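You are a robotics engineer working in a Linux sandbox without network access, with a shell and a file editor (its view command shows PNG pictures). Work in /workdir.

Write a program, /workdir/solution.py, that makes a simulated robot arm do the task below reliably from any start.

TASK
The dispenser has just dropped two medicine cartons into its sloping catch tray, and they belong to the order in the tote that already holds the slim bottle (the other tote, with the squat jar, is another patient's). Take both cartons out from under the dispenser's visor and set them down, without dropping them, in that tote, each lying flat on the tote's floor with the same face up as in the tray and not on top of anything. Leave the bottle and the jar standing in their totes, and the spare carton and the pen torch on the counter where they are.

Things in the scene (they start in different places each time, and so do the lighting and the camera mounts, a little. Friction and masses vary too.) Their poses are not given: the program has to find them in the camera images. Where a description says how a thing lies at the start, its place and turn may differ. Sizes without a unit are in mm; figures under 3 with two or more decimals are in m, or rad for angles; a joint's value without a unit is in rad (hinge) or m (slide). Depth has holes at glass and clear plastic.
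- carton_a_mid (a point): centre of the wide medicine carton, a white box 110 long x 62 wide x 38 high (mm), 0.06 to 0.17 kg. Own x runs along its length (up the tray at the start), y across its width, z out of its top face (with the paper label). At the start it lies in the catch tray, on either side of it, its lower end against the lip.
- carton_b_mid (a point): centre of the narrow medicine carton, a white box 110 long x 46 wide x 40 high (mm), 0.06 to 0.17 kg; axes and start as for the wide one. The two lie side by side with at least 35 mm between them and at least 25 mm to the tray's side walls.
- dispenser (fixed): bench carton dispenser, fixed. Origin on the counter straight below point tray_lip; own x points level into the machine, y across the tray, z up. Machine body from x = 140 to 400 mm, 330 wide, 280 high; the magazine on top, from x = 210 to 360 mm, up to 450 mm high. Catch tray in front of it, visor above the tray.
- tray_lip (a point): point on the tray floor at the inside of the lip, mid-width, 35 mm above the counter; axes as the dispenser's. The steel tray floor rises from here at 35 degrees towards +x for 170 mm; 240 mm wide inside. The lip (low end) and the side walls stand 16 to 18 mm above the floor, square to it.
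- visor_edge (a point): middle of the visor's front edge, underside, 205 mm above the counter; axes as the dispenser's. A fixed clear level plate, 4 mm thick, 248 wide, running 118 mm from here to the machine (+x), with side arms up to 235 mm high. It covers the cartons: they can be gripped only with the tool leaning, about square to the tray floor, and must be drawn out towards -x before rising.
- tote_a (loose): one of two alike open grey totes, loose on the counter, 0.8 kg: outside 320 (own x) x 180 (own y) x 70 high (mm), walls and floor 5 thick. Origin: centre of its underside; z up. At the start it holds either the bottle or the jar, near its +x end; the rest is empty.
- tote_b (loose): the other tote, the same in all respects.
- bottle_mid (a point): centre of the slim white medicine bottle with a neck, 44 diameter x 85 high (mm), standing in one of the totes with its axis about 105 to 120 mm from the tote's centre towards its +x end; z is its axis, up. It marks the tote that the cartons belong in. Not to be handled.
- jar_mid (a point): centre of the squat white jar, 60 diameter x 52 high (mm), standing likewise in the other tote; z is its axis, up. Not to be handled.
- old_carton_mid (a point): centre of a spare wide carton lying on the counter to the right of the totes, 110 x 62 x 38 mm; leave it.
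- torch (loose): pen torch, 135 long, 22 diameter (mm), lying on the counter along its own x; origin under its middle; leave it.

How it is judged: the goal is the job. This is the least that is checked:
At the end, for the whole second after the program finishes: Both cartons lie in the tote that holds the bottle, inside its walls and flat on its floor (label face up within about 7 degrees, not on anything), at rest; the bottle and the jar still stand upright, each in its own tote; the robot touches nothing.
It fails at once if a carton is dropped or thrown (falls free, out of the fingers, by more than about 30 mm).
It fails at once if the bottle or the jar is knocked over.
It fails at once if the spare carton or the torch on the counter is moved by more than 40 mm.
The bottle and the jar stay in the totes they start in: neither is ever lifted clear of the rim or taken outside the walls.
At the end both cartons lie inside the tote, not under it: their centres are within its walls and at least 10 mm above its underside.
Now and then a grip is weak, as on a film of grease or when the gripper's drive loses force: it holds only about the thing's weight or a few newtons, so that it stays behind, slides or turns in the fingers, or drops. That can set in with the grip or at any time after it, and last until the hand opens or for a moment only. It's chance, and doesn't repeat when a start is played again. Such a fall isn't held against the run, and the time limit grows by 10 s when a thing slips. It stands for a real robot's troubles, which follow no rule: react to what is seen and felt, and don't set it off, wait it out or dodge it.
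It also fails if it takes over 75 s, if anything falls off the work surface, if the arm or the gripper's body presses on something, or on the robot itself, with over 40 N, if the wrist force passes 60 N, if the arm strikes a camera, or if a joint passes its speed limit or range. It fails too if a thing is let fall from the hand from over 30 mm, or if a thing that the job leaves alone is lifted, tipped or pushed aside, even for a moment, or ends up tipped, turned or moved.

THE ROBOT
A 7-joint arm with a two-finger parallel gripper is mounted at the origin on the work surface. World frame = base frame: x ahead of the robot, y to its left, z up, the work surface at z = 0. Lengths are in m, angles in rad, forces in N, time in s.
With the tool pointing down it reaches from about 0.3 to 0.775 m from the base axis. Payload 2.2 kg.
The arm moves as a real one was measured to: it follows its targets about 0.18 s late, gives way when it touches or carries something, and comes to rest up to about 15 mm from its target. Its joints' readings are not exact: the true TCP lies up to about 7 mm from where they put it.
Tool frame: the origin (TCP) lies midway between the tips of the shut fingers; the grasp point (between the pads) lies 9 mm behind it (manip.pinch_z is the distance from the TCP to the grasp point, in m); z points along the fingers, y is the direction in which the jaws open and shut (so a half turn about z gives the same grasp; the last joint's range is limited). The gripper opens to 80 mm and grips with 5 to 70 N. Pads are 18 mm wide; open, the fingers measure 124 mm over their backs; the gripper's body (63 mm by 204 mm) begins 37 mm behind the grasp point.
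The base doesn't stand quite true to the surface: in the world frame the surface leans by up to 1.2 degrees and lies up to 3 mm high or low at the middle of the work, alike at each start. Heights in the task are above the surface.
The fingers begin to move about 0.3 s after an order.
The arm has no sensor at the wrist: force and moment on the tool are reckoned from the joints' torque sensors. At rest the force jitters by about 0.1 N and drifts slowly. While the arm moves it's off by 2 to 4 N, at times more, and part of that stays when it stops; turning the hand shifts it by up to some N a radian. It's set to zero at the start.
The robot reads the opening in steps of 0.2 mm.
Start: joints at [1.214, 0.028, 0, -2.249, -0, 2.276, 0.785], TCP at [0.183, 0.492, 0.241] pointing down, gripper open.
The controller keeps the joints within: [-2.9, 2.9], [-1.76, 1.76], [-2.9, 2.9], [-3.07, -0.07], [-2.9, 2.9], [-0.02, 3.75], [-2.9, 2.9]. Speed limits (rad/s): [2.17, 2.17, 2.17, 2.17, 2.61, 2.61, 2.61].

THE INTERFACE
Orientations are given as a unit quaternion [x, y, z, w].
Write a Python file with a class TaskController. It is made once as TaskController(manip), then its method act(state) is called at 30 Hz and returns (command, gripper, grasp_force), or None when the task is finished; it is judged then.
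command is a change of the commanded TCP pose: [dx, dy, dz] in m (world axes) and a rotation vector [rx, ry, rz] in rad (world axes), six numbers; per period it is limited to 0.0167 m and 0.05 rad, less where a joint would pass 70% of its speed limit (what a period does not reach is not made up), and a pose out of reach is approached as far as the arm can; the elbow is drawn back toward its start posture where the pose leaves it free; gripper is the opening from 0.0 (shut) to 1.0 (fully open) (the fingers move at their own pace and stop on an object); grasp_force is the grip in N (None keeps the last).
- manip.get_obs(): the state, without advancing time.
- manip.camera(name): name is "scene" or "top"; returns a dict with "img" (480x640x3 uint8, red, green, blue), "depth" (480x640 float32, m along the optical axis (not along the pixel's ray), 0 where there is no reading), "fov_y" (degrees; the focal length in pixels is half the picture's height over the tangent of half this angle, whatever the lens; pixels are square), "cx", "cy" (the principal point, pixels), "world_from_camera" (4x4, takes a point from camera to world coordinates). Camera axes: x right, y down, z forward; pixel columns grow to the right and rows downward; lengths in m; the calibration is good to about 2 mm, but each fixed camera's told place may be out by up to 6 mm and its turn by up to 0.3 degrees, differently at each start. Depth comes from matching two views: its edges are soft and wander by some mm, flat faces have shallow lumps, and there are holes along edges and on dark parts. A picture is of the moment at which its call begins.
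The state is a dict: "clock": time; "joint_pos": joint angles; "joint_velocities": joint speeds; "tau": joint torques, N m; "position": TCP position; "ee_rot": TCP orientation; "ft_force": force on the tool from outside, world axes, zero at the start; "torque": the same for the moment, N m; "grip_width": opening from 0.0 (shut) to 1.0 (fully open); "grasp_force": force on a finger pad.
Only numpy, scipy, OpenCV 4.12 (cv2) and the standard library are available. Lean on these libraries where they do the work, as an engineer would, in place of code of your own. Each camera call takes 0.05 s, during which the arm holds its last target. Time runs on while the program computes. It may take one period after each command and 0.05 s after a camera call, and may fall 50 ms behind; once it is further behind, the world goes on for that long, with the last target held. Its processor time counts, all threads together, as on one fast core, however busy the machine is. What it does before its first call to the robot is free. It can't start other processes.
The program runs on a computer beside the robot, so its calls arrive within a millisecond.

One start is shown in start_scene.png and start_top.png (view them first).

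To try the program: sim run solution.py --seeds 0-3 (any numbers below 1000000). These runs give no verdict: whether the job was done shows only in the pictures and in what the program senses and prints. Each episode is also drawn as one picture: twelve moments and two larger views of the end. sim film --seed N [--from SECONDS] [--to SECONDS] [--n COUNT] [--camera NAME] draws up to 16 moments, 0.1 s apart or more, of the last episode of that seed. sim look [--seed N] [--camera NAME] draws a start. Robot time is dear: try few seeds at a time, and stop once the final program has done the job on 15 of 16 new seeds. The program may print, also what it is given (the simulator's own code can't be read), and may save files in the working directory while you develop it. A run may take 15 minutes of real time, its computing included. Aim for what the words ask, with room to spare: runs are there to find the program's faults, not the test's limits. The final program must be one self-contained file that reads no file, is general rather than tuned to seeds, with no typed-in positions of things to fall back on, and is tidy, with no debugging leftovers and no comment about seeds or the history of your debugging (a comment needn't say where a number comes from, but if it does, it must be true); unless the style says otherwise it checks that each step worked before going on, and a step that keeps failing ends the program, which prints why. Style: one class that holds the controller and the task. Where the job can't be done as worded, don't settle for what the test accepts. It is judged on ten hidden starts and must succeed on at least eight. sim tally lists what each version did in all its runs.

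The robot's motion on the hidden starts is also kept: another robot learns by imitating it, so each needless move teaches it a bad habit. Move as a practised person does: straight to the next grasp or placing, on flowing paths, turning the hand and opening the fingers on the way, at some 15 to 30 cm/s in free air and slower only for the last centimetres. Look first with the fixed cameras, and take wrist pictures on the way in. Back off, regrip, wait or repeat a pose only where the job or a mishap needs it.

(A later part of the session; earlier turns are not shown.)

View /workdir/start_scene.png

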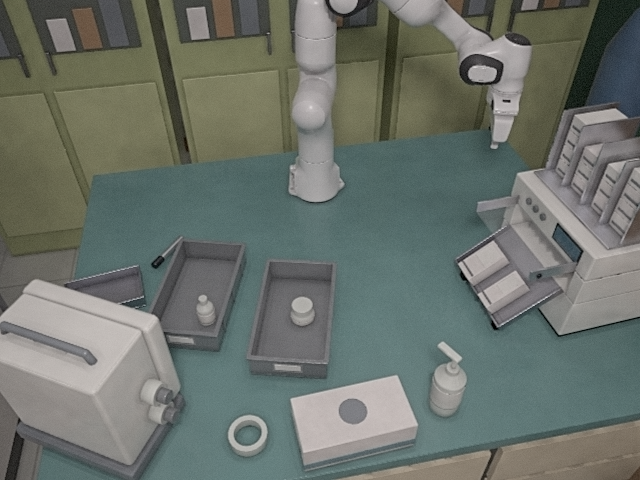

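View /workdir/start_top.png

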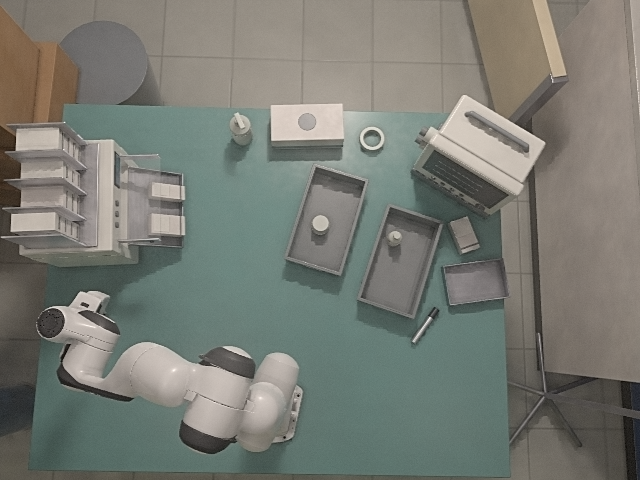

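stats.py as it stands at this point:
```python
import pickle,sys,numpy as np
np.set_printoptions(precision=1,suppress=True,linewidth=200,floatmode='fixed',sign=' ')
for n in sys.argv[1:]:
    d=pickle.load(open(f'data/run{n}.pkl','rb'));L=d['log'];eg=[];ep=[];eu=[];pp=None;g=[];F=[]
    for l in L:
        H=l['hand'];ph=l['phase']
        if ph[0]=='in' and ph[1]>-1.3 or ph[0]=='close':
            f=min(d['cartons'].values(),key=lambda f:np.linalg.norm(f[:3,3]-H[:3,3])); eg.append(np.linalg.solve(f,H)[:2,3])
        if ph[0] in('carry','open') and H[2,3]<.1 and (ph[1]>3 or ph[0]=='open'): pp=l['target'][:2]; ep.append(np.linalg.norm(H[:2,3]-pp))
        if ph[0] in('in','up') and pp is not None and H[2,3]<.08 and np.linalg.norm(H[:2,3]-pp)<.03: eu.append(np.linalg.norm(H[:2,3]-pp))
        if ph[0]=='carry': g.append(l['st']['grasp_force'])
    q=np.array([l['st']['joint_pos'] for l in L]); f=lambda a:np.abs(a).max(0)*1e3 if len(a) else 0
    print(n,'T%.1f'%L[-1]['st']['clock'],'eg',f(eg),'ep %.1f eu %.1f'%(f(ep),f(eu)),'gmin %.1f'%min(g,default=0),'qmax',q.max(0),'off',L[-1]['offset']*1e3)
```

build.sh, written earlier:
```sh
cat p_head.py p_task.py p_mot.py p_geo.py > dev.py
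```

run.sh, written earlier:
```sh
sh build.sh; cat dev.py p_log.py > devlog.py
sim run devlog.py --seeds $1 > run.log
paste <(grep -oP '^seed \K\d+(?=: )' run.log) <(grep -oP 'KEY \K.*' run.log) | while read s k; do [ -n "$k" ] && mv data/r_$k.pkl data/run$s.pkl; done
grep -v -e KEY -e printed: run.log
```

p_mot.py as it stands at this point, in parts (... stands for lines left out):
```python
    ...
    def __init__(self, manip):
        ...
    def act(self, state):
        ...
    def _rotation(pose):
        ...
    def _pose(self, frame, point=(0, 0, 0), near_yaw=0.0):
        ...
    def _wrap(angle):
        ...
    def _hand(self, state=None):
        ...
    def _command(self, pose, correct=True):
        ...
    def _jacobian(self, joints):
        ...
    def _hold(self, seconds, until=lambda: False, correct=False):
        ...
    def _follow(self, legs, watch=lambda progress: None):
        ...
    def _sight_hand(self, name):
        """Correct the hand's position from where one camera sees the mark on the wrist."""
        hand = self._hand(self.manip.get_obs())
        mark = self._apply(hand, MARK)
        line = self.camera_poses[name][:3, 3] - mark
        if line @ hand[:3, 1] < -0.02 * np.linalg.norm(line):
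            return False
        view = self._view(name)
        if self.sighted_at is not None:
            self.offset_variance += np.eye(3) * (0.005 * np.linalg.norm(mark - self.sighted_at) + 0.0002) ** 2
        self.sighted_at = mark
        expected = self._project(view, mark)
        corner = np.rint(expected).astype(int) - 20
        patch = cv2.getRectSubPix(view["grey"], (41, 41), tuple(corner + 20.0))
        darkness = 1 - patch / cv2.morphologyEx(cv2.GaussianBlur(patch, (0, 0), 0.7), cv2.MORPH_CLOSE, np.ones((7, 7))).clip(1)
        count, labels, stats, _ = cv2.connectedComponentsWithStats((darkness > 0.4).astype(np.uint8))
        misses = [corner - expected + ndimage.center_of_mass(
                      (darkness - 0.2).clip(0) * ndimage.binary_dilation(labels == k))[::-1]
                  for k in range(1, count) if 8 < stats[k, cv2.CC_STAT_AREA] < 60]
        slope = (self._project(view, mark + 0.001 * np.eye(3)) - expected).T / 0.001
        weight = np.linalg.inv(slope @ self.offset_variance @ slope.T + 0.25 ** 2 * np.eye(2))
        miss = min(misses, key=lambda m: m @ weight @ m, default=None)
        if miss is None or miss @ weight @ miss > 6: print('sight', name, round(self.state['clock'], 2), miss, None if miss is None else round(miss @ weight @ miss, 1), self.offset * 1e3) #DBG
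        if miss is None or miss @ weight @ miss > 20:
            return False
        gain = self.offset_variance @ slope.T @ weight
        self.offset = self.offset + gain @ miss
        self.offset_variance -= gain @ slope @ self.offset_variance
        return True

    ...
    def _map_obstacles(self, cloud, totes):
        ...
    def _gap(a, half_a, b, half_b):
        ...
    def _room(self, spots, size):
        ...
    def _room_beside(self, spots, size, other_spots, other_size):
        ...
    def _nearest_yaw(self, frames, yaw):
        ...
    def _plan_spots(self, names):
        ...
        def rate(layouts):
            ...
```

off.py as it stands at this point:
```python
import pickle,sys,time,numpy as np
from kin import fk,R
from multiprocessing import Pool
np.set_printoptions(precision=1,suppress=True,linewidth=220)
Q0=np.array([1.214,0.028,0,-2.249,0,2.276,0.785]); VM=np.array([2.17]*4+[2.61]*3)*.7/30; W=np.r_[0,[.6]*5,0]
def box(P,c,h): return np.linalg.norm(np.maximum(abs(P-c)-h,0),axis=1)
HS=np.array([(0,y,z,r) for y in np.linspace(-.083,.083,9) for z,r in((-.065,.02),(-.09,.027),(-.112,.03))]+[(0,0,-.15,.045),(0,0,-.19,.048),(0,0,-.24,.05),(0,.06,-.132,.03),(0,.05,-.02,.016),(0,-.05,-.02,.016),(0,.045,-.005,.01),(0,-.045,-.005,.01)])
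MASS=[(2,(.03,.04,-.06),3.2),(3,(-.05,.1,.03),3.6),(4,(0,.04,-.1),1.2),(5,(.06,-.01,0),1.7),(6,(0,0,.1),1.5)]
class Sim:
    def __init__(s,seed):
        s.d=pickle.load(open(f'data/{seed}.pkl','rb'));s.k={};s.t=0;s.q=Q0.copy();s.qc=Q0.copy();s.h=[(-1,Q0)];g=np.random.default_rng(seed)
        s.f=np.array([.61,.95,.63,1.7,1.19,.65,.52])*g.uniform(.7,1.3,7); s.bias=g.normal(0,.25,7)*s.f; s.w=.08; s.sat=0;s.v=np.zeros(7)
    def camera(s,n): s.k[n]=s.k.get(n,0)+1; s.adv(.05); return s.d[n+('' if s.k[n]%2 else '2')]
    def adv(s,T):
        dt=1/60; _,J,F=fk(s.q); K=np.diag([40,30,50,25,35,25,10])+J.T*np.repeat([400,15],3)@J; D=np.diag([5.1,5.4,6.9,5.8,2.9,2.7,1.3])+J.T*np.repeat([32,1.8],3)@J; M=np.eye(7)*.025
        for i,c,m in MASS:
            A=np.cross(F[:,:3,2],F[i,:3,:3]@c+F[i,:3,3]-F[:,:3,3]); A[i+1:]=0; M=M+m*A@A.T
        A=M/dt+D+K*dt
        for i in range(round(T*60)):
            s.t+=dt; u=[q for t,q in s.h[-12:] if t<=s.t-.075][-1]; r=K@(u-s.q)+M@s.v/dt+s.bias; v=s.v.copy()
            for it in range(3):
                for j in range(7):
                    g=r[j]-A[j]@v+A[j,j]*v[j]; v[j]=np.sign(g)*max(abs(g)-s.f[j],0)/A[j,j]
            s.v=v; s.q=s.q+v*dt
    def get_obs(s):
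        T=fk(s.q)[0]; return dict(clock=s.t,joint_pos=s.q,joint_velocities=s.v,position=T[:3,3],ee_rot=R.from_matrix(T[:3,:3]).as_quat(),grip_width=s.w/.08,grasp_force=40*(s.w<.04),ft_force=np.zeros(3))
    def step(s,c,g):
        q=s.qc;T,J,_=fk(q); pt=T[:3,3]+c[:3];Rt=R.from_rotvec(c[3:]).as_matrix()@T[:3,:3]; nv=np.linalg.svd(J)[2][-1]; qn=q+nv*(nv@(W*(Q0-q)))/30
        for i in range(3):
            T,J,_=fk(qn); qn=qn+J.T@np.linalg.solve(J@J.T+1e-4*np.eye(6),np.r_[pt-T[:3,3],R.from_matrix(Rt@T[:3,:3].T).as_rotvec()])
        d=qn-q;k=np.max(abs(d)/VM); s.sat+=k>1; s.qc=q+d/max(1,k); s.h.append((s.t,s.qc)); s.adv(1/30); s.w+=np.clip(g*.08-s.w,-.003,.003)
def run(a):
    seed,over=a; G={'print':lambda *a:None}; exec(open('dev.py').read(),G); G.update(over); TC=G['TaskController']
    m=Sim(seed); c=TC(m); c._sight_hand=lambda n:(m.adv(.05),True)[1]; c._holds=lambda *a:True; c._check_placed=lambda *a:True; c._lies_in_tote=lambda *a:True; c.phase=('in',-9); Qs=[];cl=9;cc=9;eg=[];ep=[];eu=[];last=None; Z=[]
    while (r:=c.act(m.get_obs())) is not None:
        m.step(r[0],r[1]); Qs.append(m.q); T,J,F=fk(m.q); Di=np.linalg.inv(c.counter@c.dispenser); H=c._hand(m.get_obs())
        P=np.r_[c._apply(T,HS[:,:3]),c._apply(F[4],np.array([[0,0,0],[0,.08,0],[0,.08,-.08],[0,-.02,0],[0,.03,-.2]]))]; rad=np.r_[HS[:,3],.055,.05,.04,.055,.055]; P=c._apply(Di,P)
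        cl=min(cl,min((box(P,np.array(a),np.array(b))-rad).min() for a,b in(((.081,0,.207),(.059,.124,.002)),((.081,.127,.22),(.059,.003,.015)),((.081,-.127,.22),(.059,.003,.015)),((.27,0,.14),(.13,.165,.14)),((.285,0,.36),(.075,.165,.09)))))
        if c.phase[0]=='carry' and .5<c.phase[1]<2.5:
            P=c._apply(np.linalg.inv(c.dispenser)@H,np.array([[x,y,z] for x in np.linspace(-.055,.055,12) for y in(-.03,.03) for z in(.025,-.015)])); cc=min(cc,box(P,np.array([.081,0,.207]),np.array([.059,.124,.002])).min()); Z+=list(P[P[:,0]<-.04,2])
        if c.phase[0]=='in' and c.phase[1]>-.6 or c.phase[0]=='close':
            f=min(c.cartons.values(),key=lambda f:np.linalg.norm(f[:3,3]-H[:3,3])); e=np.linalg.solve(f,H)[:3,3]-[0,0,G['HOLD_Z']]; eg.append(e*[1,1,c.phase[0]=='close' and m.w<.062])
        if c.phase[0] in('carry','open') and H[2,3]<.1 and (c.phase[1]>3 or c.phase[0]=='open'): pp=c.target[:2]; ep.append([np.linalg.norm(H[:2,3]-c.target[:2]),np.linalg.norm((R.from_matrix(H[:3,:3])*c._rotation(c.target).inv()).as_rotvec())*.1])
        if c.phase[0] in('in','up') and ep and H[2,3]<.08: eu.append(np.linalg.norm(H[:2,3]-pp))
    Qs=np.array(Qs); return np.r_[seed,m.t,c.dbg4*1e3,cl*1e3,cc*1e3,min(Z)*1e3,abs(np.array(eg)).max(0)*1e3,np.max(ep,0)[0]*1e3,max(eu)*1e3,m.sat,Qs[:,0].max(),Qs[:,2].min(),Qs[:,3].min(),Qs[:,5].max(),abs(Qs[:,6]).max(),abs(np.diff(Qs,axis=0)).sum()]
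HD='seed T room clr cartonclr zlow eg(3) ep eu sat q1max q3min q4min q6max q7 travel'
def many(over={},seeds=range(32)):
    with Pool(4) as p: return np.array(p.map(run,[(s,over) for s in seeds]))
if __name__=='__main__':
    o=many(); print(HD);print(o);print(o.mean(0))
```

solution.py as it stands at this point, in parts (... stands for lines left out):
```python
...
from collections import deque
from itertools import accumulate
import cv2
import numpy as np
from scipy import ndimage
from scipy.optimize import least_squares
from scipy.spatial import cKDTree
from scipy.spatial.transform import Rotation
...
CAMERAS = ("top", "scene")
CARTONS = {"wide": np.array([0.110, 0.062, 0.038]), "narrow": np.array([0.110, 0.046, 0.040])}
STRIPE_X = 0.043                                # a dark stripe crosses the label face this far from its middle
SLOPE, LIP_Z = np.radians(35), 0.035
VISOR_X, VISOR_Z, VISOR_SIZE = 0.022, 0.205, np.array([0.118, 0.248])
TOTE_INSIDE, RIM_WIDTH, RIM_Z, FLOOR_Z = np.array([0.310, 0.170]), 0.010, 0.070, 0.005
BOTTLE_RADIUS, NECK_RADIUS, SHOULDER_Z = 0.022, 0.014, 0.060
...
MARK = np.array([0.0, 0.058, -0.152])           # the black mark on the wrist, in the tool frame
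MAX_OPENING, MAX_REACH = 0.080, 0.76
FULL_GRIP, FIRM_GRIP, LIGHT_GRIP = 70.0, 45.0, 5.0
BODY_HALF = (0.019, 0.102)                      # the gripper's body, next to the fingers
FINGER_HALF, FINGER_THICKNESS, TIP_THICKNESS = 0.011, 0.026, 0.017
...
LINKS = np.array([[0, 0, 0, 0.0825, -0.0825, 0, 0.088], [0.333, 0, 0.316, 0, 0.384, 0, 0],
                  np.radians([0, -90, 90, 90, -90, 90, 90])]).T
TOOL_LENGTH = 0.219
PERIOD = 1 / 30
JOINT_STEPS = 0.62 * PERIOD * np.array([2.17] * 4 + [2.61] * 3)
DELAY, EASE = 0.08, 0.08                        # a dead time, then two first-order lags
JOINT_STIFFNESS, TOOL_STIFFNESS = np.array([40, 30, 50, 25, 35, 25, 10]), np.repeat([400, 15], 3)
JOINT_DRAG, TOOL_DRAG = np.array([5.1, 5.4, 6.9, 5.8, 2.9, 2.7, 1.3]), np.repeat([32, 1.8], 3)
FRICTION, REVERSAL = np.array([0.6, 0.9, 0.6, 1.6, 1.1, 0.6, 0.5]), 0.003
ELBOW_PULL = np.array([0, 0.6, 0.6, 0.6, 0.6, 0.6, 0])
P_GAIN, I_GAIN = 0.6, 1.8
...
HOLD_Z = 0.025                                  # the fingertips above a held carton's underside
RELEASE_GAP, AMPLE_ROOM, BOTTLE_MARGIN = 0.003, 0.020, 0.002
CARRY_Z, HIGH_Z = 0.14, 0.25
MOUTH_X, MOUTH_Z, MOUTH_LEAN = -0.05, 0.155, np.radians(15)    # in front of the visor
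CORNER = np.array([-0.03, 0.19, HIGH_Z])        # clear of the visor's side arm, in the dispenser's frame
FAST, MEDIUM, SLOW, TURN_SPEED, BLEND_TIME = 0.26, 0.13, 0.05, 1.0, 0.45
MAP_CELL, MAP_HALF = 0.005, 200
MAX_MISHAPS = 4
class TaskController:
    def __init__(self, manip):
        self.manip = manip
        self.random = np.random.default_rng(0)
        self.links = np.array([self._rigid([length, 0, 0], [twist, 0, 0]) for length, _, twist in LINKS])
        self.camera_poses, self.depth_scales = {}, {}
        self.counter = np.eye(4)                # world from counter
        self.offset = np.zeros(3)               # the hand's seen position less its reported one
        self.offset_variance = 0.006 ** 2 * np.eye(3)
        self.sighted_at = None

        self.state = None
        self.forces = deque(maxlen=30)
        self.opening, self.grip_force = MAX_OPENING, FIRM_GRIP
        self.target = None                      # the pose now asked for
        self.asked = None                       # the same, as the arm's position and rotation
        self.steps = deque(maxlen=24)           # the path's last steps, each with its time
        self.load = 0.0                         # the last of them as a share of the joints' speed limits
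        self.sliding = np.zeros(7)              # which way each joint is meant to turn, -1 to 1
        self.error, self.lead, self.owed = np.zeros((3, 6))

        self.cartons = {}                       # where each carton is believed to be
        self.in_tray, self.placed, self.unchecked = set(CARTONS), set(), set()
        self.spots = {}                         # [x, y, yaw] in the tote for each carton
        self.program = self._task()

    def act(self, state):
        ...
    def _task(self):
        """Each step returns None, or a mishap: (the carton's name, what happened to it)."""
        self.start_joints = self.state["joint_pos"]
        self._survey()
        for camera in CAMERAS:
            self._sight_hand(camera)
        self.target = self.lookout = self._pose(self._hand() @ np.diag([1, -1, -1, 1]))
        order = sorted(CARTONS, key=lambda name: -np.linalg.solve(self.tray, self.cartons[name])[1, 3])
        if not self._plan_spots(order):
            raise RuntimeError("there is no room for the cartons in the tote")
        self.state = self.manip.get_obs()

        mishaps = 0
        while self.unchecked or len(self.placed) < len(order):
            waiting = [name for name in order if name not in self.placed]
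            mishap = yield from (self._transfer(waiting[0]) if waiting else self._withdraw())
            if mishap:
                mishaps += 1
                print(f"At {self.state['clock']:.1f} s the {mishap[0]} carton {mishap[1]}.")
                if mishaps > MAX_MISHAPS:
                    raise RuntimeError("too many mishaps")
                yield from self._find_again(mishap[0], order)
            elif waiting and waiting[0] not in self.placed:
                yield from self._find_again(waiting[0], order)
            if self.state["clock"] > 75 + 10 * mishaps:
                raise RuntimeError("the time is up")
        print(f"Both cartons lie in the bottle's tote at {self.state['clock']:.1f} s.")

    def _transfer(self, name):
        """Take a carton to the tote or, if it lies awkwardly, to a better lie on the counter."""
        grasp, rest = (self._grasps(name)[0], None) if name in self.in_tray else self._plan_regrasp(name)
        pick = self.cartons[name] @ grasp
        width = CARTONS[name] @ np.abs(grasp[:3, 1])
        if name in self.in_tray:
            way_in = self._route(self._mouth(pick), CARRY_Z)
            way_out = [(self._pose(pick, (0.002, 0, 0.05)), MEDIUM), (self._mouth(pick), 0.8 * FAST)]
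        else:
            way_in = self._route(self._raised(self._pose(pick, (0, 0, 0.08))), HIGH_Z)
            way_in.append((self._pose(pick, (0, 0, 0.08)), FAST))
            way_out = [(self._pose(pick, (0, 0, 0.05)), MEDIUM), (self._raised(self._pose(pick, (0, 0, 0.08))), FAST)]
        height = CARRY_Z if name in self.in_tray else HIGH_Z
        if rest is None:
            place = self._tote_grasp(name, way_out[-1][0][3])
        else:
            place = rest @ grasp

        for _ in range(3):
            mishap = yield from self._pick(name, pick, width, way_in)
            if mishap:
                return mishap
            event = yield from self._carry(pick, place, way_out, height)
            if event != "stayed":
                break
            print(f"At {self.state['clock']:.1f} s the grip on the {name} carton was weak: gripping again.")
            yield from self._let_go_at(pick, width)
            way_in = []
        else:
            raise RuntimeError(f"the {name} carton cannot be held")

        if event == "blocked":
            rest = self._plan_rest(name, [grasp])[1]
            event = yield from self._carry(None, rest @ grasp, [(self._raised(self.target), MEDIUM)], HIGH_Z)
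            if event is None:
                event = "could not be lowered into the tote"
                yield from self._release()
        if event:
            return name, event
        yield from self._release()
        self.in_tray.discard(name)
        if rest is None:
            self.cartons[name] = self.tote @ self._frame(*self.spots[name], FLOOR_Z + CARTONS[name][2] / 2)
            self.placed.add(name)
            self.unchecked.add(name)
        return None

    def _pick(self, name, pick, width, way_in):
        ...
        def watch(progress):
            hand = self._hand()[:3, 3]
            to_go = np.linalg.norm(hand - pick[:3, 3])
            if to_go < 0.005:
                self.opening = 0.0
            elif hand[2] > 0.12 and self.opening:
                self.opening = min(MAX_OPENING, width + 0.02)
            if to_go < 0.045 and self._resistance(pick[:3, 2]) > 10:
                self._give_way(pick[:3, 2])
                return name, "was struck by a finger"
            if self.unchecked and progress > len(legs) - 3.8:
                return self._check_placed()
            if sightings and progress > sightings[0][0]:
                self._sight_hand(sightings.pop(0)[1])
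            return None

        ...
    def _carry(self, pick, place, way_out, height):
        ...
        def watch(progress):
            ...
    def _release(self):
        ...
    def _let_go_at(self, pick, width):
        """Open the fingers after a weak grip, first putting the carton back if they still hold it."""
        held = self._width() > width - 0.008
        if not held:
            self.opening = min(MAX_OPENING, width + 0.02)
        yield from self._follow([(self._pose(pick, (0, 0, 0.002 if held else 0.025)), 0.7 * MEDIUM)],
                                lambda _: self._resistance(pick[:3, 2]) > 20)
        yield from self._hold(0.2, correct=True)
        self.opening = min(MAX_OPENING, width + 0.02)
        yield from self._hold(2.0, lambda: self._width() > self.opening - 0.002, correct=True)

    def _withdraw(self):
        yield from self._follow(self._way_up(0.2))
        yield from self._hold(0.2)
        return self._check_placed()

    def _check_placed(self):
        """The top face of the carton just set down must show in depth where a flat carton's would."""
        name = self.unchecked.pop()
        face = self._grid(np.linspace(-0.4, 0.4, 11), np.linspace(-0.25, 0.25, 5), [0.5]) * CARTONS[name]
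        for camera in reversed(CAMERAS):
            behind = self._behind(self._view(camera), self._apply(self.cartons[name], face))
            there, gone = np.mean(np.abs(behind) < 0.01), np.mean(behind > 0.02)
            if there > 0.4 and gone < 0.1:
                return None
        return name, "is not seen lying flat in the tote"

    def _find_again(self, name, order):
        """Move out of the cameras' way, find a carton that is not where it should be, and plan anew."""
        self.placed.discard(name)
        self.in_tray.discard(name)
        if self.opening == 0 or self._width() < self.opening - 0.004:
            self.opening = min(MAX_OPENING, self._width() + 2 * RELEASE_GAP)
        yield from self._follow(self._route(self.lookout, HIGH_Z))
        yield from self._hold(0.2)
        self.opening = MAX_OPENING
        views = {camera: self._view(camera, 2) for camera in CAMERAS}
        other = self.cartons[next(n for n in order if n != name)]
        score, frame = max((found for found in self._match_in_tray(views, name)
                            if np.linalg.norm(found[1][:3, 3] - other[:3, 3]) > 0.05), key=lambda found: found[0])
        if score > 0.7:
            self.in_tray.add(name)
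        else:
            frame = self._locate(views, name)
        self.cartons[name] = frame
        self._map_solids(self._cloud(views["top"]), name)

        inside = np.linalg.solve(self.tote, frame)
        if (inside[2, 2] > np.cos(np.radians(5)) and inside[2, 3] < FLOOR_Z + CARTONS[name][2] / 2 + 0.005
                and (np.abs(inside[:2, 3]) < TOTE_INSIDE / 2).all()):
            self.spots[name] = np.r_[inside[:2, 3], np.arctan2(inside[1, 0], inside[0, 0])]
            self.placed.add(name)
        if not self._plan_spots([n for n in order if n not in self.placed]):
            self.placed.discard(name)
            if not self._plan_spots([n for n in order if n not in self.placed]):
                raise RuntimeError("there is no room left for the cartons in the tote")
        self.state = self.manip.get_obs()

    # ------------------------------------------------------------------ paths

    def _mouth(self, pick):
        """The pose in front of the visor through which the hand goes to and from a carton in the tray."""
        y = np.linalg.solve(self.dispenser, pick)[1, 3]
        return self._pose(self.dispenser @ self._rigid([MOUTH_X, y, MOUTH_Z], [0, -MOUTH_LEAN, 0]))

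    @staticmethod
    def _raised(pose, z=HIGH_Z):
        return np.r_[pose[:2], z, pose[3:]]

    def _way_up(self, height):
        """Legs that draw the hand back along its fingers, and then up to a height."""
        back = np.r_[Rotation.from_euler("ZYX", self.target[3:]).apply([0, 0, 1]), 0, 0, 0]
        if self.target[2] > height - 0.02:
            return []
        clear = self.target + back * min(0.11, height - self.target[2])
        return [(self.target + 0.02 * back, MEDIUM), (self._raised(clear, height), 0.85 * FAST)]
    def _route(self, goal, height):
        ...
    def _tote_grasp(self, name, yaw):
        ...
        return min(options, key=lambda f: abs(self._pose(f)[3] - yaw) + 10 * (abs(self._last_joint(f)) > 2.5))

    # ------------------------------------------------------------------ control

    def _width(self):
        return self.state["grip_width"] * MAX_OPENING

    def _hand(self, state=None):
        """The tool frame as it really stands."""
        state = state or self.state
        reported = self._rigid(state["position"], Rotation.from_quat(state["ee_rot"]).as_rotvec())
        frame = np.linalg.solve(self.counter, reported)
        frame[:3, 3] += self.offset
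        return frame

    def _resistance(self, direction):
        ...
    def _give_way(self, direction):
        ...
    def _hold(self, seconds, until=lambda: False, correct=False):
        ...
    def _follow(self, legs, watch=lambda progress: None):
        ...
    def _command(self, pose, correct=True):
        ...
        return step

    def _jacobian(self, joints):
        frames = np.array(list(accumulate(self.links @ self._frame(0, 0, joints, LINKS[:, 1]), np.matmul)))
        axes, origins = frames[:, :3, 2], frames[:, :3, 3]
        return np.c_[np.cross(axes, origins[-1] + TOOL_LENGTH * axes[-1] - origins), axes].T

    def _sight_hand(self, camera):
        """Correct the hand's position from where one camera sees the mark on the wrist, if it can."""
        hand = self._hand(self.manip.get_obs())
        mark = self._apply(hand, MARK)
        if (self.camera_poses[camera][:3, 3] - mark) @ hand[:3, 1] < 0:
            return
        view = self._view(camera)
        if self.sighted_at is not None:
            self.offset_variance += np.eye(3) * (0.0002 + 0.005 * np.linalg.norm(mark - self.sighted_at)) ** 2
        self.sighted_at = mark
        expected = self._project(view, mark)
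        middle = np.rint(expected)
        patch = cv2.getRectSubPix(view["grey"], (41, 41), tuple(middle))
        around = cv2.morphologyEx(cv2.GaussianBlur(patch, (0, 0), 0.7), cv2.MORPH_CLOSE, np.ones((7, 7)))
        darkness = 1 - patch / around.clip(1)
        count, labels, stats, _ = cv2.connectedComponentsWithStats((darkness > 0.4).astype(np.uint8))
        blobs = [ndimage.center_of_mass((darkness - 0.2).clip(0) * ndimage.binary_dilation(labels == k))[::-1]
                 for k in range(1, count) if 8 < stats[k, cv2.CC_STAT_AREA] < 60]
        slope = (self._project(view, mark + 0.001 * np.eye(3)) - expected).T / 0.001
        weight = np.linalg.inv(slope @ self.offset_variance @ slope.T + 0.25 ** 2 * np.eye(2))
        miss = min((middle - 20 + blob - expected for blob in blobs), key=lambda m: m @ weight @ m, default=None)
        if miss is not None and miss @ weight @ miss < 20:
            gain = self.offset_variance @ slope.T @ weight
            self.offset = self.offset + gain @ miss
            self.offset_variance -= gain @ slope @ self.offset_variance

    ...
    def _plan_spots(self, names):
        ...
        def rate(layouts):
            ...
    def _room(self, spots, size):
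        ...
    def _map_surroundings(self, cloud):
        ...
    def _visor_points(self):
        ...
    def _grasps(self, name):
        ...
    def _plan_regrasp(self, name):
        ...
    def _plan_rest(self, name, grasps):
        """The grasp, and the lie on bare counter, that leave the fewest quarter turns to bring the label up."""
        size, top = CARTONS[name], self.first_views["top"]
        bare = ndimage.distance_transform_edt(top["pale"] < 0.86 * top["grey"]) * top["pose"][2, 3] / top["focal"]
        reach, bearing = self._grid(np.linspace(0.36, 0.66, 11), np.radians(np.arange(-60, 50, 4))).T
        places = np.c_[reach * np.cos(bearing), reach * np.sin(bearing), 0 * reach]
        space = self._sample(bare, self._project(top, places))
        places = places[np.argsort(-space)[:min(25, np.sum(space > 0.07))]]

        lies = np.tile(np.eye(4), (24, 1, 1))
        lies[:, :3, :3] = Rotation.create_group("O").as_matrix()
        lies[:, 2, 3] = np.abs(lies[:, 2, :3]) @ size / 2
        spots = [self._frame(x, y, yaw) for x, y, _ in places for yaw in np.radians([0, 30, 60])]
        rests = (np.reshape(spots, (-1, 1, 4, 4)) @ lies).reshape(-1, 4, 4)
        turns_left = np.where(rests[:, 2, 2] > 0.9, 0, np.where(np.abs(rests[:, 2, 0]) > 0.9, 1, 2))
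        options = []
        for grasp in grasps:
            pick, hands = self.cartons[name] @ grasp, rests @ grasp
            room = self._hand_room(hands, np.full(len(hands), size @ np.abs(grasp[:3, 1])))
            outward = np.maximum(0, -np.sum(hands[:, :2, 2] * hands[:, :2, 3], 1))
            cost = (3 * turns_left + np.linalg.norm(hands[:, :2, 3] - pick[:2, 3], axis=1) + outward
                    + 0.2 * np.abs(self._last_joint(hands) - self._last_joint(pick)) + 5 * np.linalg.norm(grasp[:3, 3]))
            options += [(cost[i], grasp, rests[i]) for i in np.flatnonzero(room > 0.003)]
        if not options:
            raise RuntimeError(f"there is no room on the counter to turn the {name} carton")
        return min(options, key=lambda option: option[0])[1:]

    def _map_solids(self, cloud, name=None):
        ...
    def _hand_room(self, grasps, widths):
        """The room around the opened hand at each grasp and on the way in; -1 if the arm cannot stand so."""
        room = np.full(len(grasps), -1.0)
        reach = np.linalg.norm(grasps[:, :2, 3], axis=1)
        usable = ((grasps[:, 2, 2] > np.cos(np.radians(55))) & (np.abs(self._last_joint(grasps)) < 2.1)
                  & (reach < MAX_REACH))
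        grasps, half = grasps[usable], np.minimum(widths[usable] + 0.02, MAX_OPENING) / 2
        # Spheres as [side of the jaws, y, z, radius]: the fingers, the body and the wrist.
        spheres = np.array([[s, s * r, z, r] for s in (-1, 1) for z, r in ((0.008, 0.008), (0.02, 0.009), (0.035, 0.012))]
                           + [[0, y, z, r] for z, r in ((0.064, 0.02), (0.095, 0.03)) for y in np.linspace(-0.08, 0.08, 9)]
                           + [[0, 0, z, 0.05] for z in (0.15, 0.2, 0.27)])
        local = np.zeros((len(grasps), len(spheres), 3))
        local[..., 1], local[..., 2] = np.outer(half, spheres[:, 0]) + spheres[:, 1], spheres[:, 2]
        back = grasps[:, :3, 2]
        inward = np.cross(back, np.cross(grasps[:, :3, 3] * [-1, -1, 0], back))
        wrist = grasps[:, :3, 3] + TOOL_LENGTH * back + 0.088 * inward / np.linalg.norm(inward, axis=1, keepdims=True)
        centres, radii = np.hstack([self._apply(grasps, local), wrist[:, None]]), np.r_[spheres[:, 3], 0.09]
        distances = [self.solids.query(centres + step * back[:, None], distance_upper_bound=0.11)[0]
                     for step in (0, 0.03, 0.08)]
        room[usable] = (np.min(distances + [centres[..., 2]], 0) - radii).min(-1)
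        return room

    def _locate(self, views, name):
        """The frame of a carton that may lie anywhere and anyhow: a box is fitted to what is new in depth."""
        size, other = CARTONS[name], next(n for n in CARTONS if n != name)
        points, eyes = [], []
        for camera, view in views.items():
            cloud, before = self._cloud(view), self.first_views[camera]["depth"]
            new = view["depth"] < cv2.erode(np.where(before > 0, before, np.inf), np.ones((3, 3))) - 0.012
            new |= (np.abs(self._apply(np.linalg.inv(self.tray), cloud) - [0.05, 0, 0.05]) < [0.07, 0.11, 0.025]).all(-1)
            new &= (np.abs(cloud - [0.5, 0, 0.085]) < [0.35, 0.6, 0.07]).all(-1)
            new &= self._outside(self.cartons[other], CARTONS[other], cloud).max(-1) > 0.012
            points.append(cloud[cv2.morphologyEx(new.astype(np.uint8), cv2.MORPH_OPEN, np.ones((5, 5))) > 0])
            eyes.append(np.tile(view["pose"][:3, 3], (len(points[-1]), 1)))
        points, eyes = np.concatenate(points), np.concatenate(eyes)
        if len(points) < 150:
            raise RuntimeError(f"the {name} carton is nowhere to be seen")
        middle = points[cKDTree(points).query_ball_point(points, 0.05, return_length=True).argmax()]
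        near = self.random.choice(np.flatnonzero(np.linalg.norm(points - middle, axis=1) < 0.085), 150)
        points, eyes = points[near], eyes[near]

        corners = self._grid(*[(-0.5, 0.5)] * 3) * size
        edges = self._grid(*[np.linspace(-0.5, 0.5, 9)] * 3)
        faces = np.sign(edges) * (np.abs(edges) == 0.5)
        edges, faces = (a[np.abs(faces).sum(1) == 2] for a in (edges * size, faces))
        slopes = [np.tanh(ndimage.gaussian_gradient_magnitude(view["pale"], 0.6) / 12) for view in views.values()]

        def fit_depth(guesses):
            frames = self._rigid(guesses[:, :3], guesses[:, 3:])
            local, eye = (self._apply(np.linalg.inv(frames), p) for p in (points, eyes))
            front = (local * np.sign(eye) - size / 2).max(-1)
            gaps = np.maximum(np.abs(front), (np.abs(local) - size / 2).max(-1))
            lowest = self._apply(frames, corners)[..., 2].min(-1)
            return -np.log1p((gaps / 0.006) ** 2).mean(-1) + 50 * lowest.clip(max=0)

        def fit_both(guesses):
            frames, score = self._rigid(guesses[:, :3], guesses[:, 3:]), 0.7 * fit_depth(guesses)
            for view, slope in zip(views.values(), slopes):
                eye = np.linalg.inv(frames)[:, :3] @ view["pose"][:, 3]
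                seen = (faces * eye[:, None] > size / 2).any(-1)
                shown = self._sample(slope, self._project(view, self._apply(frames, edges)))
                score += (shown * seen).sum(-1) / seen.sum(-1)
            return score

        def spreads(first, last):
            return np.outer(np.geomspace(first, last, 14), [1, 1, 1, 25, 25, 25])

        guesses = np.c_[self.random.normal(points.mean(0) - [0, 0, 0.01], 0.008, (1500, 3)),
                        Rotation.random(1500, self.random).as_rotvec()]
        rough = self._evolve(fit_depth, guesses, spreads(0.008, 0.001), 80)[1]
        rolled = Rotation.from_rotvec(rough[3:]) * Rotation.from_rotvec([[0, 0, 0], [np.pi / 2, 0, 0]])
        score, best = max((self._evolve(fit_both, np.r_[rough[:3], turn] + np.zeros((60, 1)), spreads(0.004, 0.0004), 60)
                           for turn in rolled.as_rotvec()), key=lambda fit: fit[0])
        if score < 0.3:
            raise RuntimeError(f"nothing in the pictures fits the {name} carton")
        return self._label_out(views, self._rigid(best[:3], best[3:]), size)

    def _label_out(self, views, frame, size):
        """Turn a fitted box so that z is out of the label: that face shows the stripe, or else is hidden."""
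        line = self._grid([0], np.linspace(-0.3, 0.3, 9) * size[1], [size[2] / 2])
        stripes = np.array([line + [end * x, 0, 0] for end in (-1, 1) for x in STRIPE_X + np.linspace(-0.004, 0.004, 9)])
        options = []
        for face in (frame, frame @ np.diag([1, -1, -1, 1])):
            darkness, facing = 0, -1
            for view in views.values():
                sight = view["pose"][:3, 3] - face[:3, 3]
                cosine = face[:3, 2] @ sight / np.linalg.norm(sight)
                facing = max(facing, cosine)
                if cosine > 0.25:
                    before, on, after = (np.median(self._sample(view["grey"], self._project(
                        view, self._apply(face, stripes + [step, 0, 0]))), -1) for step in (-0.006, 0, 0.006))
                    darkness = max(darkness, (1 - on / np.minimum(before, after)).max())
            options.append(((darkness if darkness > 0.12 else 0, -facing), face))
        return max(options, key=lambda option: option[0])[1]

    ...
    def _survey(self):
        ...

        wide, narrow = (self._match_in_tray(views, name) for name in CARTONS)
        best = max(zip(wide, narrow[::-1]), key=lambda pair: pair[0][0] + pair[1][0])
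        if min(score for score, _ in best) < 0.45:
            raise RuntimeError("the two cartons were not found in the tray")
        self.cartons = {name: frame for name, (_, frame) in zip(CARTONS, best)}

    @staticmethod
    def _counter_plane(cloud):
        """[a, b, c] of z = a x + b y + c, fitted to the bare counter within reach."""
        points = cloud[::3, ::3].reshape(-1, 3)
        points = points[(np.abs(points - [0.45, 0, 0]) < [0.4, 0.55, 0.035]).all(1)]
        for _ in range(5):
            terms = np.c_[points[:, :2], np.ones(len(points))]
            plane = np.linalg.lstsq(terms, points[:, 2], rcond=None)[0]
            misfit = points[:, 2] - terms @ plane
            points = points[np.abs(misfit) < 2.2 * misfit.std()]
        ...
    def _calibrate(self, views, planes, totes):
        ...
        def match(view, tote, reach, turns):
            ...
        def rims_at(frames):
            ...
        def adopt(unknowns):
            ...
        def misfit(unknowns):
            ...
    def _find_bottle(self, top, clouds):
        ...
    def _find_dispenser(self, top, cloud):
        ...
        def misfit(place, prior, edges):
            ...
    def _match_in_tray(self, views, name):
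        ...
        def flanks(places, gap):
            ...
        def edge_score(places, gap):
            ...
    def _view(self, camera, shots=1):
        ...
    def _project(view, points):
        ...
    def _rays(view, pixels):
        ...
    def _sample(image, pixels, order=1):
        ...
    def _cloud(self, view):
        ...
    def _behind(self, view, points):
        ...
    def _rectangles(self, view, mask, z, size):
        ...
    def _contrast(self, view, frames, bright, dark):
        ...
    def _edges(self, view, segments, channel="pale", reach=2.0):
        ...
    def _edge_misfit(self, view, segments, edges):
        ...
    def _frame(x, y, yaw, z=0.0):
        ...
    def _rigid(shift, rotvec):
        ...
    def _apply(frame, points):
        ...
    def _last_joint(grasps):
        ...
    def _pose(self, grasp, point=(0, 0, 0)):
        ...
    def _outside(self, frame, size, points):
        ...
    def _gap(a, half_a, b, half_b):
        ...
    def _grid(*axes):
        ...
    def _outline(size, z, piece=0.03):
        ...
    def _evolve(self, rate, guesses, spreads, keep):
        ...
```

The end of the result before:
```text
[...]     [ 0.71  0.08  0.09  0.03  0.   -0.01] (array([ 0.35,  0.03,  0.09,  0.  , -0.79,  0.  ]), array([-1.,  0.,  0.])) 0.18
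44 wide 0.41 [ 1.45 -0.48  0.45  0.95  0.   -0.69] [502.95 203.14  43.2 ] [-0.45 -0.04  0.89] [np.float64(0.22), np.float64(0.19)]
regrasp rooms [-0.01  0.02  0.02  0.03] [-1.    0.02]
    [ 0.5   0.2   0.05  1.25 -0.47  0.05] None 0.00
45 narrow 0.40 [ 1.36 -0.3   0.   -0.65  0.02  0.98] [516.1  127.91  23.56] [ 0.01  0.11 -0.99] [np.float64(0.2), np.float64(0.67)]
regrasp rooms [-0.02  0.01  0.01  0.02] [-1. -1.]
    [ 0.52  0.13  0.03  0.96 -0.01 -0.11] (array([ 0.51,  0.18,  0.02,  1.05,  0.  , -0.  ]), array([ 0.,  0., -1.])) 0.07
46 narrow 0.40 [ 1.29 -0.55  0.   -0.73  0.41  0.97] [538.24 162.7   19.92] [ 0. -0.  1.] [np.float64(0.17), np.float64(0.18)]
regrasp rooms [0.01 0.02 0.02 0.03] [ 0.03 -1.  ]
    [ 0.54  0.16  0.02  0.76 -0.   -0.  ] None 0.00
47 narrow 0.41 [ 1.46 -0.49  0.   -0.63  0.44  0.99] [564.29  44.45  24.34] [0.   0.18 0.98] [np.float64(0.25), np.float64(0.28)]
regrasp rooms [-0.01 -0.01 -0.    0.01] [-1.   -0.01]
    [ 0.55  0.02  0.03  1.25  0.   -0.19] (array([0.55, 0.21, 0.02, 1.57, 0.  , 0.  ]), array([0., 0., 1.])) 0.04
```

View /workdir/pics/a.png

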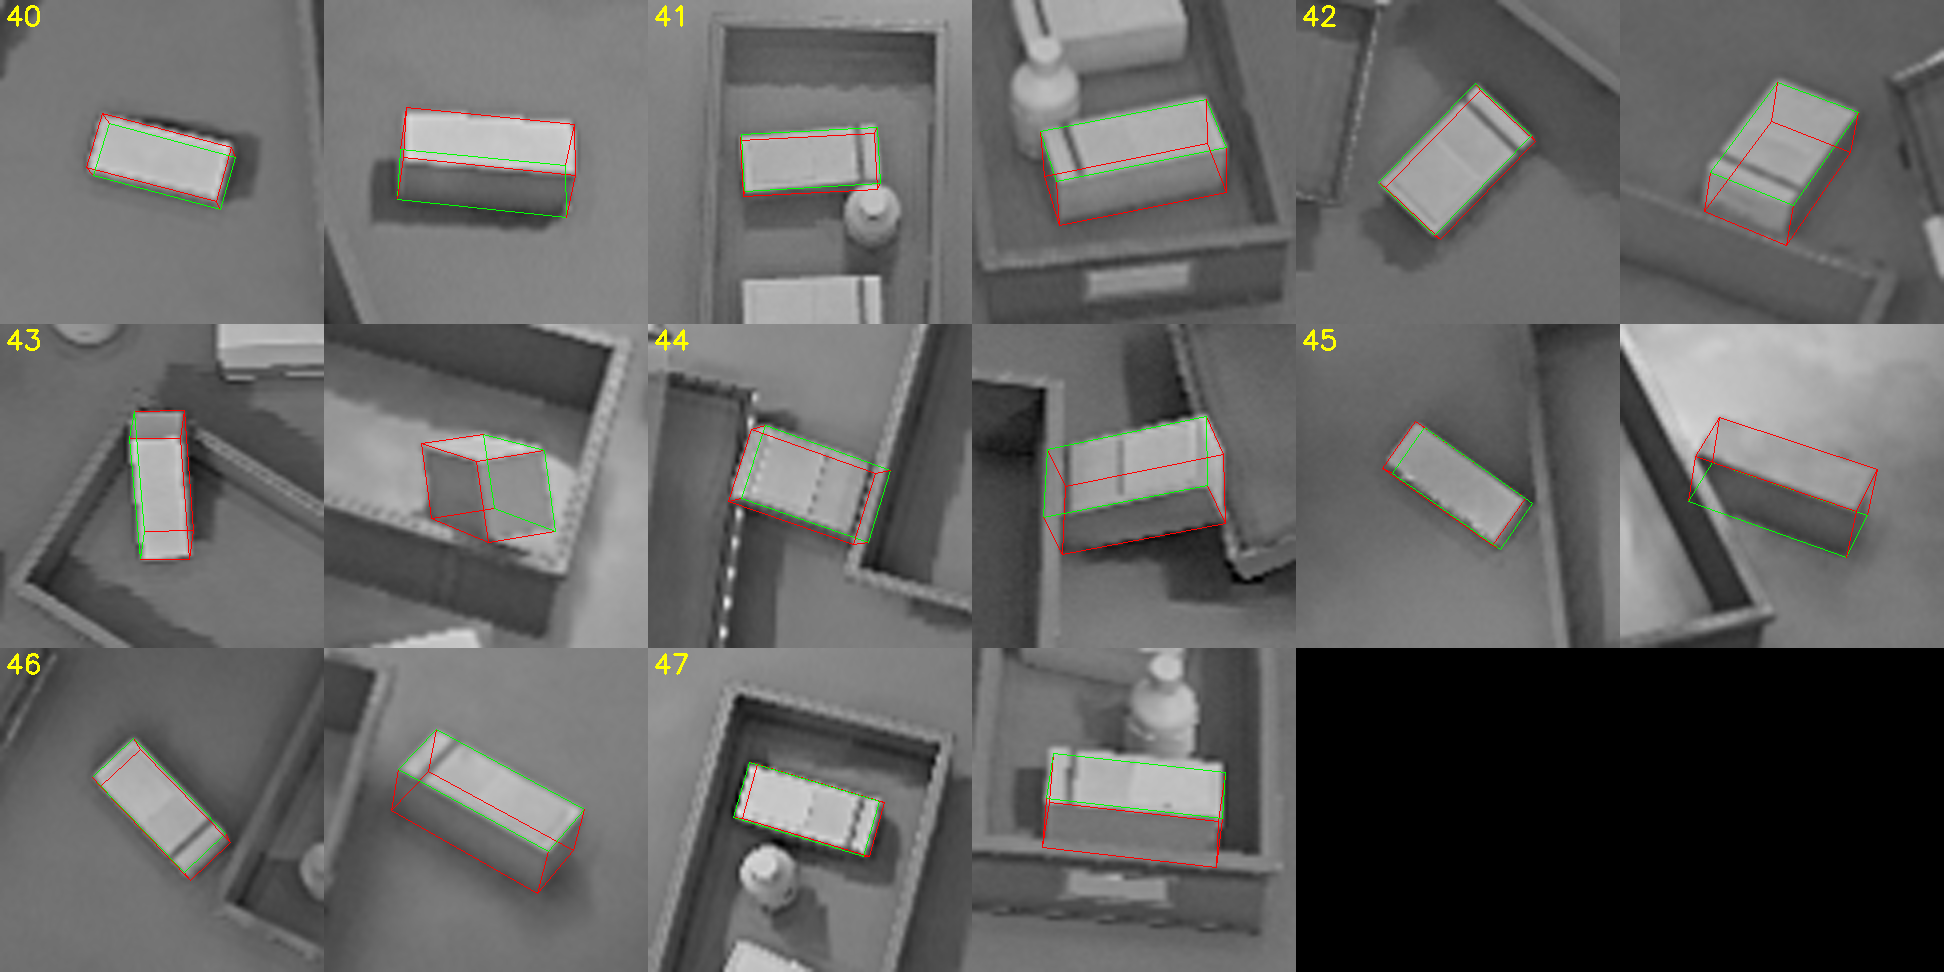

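```bash
cd /workdir; python3 - <<'E'
s=open('src.py').read()
def rep(a,b):
    global s
    assert s.count(a)==1,(s.count(a),a); s=s.replace(a,b)
def cut(a,b,new):
    global s
    i=s.index(a);j=s.index(b,i); s=s[:i]+new+s[j:]
cut('    def _locate(','    def _label_out','''    def _new_points(self, views, name):
        """Points on what has newly come to lie somewhere, other than the other carton, and where each is seen from."""
        other = next(n for n in CARTONS if n != name)
        points, eyes = [], []
        for camera, view in views.items():
            cloud, before = self._cloud(view), self.first_views[camera]["depth"]
            in_tray = self._apply(np.linalg.inv(self.tray), cloud)
            new = view["depth"] < cv2.erode(np.where(before > 0, before, np.inf), np.ones((3, 3))) - 0.012
            new |= (np.abs(in_tray - [0.05, 0, 0.05]) < [0.07, 0.11, 0.025]).all(-1)
            new &= (np.abs(cloud - [0.5, 0, 0.085]) < [0.35, 0.6, 0.07]).all(-1)
            new &= self._outside(self.cartons[other], CARTONS[other], cloud).max(-1) > 0.012
            points.append(cloud[cv2.morphologyEx(new.astype(np.uint8), cv2.MORPH_OPEN, np.ones((5, 5))) > 0])
            eyes.append(np.tile(view["pose"][:3, 3], (len(points[-1]), 1)))
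        points, eyes = np.concatenate(points), np.concatenate(eyes)
        if len(points) < 150:
            raise RuntimeError(f"the {name} carton is nowhere to be seen")
        middle = points[cKDTree(points).query_ball_point(points, 0.05, return_length=True).argmax()]
        near = self.random.choice(np.flatnonzero(np.linalg.norm(points - middle, axis=1) < 0.085), 150)
        return points[near], eyes[near]

    def _locate(self, views, name):
        """The frame of a carton that may lie anywhere and anyhow: a box is fitted to depth, then also to edges."""
        size = CARTONS[name]
        points, eyes = self._new_points(views, name)
        corners = self._grid(*[(-0.5, 0.5)] * 3) * size
        edges = self._grid(*[np.linspace(-0.5, 0.5, 9)] * 3)
        faces = np.sign(edges) * (np.abs(edges) == 0.5)
        edges, faces = (a[np.abs(faces).sum(1) == 2] for a in (edges * size, faces))
        slopes = [np.tanh(ndimage.gaussian_gradient_magnitude(view["pale"], 0.6) / 12) for view in views.values()]

        def rate_depth(frames):
            local, eye = (self._apply(np.linalg.inv(frames), p) for p in (points, eyes))
            front = (local * np.sign(eye) - size / 2).max(-1)
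            gaps = np.maximum(np.abs(front), (np.abs(local) - size / 2).max(-1))
            lowest = self._apply(frames, corners)[..., 2].min(-1)
            return -np.log1p((gaps / 0.006) ** 2).mean(-1) + 50 * lowest.clip(max=0)

        def rate_both(frames):
            score = 0.4 * rate_depth(frames)
            for view, slope in zip(views.values(), slopes):
                eye = np.linalg.inv(frames)[:, :3] @ view["pose"][:, 3]
                seen = (faces * eye[:, None] > size / 2).any(-1)
                shown = self._sample(slope, self._project(view, self._apply(frames, edges)))
                score += (shown * seen).sum(-1) / seen.sum(-1)
            return score

        def fit(rate, guesses, turn, spread, free=(1, 1, 1, 1, 1, 1)):
            def frames(x):
                return self._rigid(x[..., :3], x[..., 3:]) @ self._rigid([0, 0, 0], turn.as_rotvec())

            spreads = np.outer(np.geomspace(spread, spread / 10, 14), np.repeat([1, 25], 3) * free)
            score, best = self._evolve(lambda x: rate(frames(x)), guesses, spreads, 60)
            return score, frames(best)

        guesses = np.c_[self.random.normal(points.mean(0) - [0, 0, 0.01], 0.008, (1500, 3)),
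                        Rotation.random(1500, self.random).as_rotvec()]
        rough = fit(rate_depth, guesses, Rotation.identity(), 0.008)[1]
        in_tote = any((self._outside(tote, np.r_[TOTE_INSIDE, 1], rough[:3, 3]) < 0).all() for tote in self.totes)
        fits = []
        for roll in (0, np.pi / 2):
            turn = Rotation.from_matrix(rough[:3, :3]) * Rotation.from_rotvec([roll, 0, 0])
            guesses = np.tile(np.r_[rough[:3, 3], 0, 0, 0], (60, 1))
            fits.append(fit(rate_both, guesses, turn, 0.004))
            # Lying on a face is likelier than a slight tilt, and is favoured.
            up = turn.inv().apply([0, 0, 1])
            up = np.sign(up) * (np.abs(up) == np.abs(up).max())
            guesses[:, 2] = np.abs(up) @ size / 2 + FLOOR_Z * in_tote
            level = Rotation.align_vectors([0, 0, 1], turn.apply(up))[0] * turn
            score, frame = fit(rate_both, guesses, level, 0.004, (1, 1, 0, 0, 0, 1))
            fits.append((score + 0.15, frame))
        score, frame = max(fits, key=lambda found: found[0])
        self.dbg5 = tuple(f[0] for f in fits) #DBG
        if score < 0.6:
            raise RuntimeError(f"nothing in the pictures fits the {name} carton")
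        return self._label_out(views, frame, size)

''')
rep('''        options = []
        for grasp in grasps:
            pick, hands = self.cartons[name] @ grasp, rests @ grasp
            room = self._hand_room(hands, np.full(len(hands), size @ np.abs(grasp[:3, 1])))
''','''        slanted = [grasp for grasp in self._grasps(name) if 0.1 < abs(grasp[0, 2]) < 0.9]
        turnable = np.any([self._hand_room(rests @ grasp, size @ np.abs(grasp[:3, 1])) > 0.01 for grasp in slanted], 0)
        turns_left = np.where(turnable | (turns_left == 0), turns_left, 3)
        options = []
        for grasp in grasps:
            pick, hands = self.cartons[name] @ grasp, rests @ grasp
            room = self._hand_room(hands, size @ np.abs(grasp[:3, 1]))
''')
rep('''        grasps, half = grasps[usable], np.minimum(widths[usable] + 0.02, MAX_OPENING) / 2
''','''        grasps, half = grasps[usable], np.broadcast_to(self._jaws_for(widths) / 2, usable.shape)[usable]
''')
s=s.replace('min(MAX_OPENING, width + 0.02)','self._jaws_for(width)')
rep('''    def _hand(self, state=None):''','''    @staticmethod
    def _jaws_for(width):
        return np.minimum(width + 0.02, MAX_OPENING)

    def _hand(self, state=None):''')
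# glance
cut('    def _check_placed(','    def _find_again','''    def _glance(self, camera):
        """Take a picture if it can show the wrist's mark, or the carton last set down."""
        hand = self._hand(self.manip.get_obs())
        mark = self._apply(hand, MARK)
        mark_shows = (self.camera_poses[camera][:3, 3] - mark) @ hand[:3, 1] > 0
        if not mark_shows and not self.unchecked:
            return
        view = self._view(camera)
        if mark_shows:
            self._sight_mark(view, mark)
        if self.unchecked:
            face = self._grid(np.linspace(-0.4, 0.4, 11), np.linspace(-0.25, 0.25, 5), [0.5]) * CARTONS[self.unchecked]
            behind = self._behind(view, self._apply(self.cartons[self.unchecked], face))
            print('check', self.unchecked, camera, np.mean(np.abs(behind) < 0.01).round(2), np.mean(behind > 0.02).round(2)) #DBG
            if np.mean(np.abs(behind) < 0.01) > 0.5 and np.mean(behind > 0.02) < 0.1:
                self.unchecked = None

    def _unseen(self):
        return self.unchecked and (self.unchecked, "is not seen lying flat in the tote")

''')
cut('    def _sight_hand(','        if self.sighted_at is not None','''    def _sight_mark(self, view, mark):
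        """Correct the hand's position by how far the mark is seen from where it is believed to be."""
''')
rep("print('sight', camera,","print('sight',")
s=s.replace('self._sight_hand(','self._glance(')
rep('''            if self.unchecked and progress > len(legs) - 3.8:
                return self._check_placed()
            if sightings and progress > sightings[0][0]:
                self._glance(sightings.pop(0)[1])
            return None
''','''            if glances and progress > glances[0][0]:
                self._glance(glances.pop(0)[1])
            return None if glances else self._unseen()
''')
s=s.replace('sightings','glances')
rep('''        yield from self._hold(0.2)
        return self._check_placed()''','''        yield from self._hold(0.2)
        for camera in CAMERAS:
            self._glance(camera)
        return self._unseen()''')
rep("self.unchecked.add(name)","self.unchecked = name")
rep("        self.in_tray, self.placed, self.unchecked = set(CARTONS), set(), set()\n","        self.in_tray, self.placed = set(CARTONS), set()\n        self.unchecked = None                   # a carton set down and not yet seen lying there\n")
rep("        self.in_tray.discard(name)\n        if self.opening == 0","        self.in_tray.discard(name)\n        if self.unchecked == name:\n            self.unchecked = None\n        if self.opening == 0")
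open('src.py','w').write(s)
s=open('off.py').read()
s=s.replace("c._sight_hand=lambda n:(m.adv(.05),True)[1];","c._glance=lambda n:(m.adv(.05),setattr(c,'unchecked',None));")
open('off.py','w').write(s)
E
sh build.sh; OMP_NUM_THREADS=1 python3 t5.py 40 41 42 43 44 45 46 47 | sed 's/np.float64//g'; sh run.sh 9,11,13,14 | grep -v drawn;  python3 stats.py 9 11 13 14
```

```text
40 narrow 0.57 [ 1.54  1.69  1.39  1.53  0.01  0.98  0.   -0.73] [527.73 121.8   20.  ] [ 0.  0. -1.] [(0.24), (0.22)]
regrasp rooms [-0.01  0.02  0.02  0.02] [-1. -1.]
    [0.53 0.12 0.02 1.29 0.   0.  ] (array([0.42, 0.15, 0.02, 1.57, 0.  , 0.  ]), array([ 0.,  0., -1.])) 0.36
41 narrow 0.57 [ 1.52  1.61  1.41  1.49  0.   -0.75  0.42  0.98] [522.49 -80.37  25.  ] [-0.  0.  1.] [(0.17), (0.19)]
regrasp rooms [-0.01  0.01  0.01  0.01] [-1.    0.01]
    [ 0.52 -0.08  0.03  1.65  0.   -0.  ] None 0.00
42 wide 0.56 [ 1.5   1.64  0.72  0.88  0.   -0.68  0.39  0.98] [405.43 192.63  19.  ] [-0.  0.  1.] [(0.22), (0.7)]
regrasp rooms [0.02 0.02 0.02 0.02] [0.02 0.02]
    [0.41 0.19 0.03 2.41 0.   0.  ] None 0.00
43 narrow 0.54 [ 1.7   0.45  1.48  0.18  0.04  0.29  0.   -0.09] [691.42  74.89  59.95] [-0.71  0.7  -0.01] [(0.19), (0.62)]
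regrasp rooms [0.   0.01 0.01 0.02] [-1. -1.]
    [ 0.72  0.08  0.09  0.03  0.78 -0.01] (array([ 0.42,  0.15,  0.09,  0.52, -0.  ,  0.  ]), array([-1.,  0.,  0.])) 1.28
44 wide 0.57 [ 1.6   0.79  1.16  1.12  0.41  0.95  0.   -0.69] [502.65 202.88  43.22] [0.45 0.04 0.89] [(0.22), (0.19)]
regrasp rooms [-0.01  0.02  0.02  0.03] [ 0.02 -1.  ]
    [ 0.5   0.2   0.05  1.25 -0.47  0.05] None 0.00
45 narrow 0.56 [1.45 1.37 1.43 1.59 0.09 0.67 0.   0.08] [516.5  127.99  23.  ] [0. 1. 0.] [(0.2), (0.67)]
regrasp rooms [-0.02  0.    0.01  0.02] [-1. -1.]
    [0.52 0.13 0.03 0.92 0.   0.  ] (array([0.4 , 0.21, 0.03, 1.05, 0.  , 0.  ]), array([0., 1., 0.])) 0.74
46 narrow 0.56 [ 1.45  1.61  1.25  1.39  0.4   0.97  0.   -0.73] [538.49 163.01  20.  ] [-0.  0.  1.] [(0.17), (0.18)]
regrasp rooms [0.01 0.02 0.02 0.03] [ 0.03 -1.  ]
    [0.54 0.16 0.03 0.76 0.   0.  ] None 0.00
47 narrow 0.55 [ 1.63  1.69  1.56  1.55  0.   -0.76  0.42  0.98] [562.38  44.88  25.  ] [0. 0. 1.] [(0.25), (0.28)]
regrasp rooms [-0.01 -0.01 -0.    0.  ] [-0. -1.]
    [0.55 0.02 0.03 1.25 0.   0.  ] (array([0.55, 0.21, 0.02, 1.57, 0.  , 0.  ]), array([0., 0., 1.])) 0.79
seed 9: ran (22.58 s, 0.3 s of it while the program computed)
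  peaks (forces smoothed over 0.04 s; joint_speed as a share of its limit): {'wrist_N': 8.45, 'joint_speed': 0.6}
    sight 0.0 [-0.96549669  1.00276711]
    plan 19.2 [113.  47.]
    down touched -1.7
    check narrow top 0.84 0.0
    down touched -3.8
    check wide top 0.0 0.0
    check wide scene 0.98 0.0
    Both cartons lie in the bottle's tote at 21.1 s.
seed 11: ran (22.87 s, 0.33 s of it while the program computed)
  peaks (forces smoothed over 0.04 s; joint_speed as a share of its limit): {'wrist_N': 9.59, 'joint_speed': 0.62}
    plan 5.7 [32. -5.]
    down touched -1.8
    check narrow top 0.82 0.0
    down touched -2.8
    check wide top 0.0 0.0
    check wide scene 0.89 0.04
    Both cartons lie in the bottle's tote at 21.4 s.
seed 13: ran (20.76 s, 0.28 s of it while the program computed)
  peaks (forces smoothed over 0.04 s; joint_speed as a share of its limit): {'wrist_N': 11.65, 'joint_speed': 0.63}
    plan 14.2 [85. 12.]
    down touched -2.7
    check wide top 0.84 0.02
    down touched -2.9
    check narrow top 0.0 0.0
    check narrow scene 0.82 0.0
    Both cartons lie in the bottle's tote at 19.3 s.
seed 14: ran (19.08 s, 0.32 s of it while the program computed)
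  peaks (forces smoothed over 0.04 s; joint_speed as a share of its limit): {'wrist_N': 8.32, 'joint_speed': 0.59}
    plan 9.5 [-51. -43.]
    down touched -2.3
    check wide top 0.55 0.0
    down touched -0.7
    check narrow top 0.0 0.0
    check narrow scene 0.95 0.0
    Both cartons lie in the bottle's tote at 17.6 s.
4 run
9 T21.1 eg [ 620.7  178.2] ep 1.7 eu 1.7 gmin 43.5 qmax [ 1.2  1.0  0.5 -1.3  1.8  3.0  0.8] off [-1.7  6.2 -5.5]
11 T21.4 eg [ 580.0  317.4] ep 2.2 eu 2.3 gmin 39.5 qmax [ 1.2  0.8  0.6 -1.7  1.6  2.9  0.8] off [-9.3  0.2 -6.3]
13 T19.3 eg [ 392.3  227.2] ep 2.5 eu 2.0 gmin 39.4 qmax [ 1.2  0.6  0.6 -2.1  1.9  3.0  0.8] off [-1.9  3.9 -2.7]
14 T17.6 eg [ 287.8   77.5] ep 3.8 eu 2.3 gmin 41.1 qmax [ 1.2  0.7  0.5 -1.9  1.5  3.1  0.8] off [-2.7  4.7 -0.9]
```

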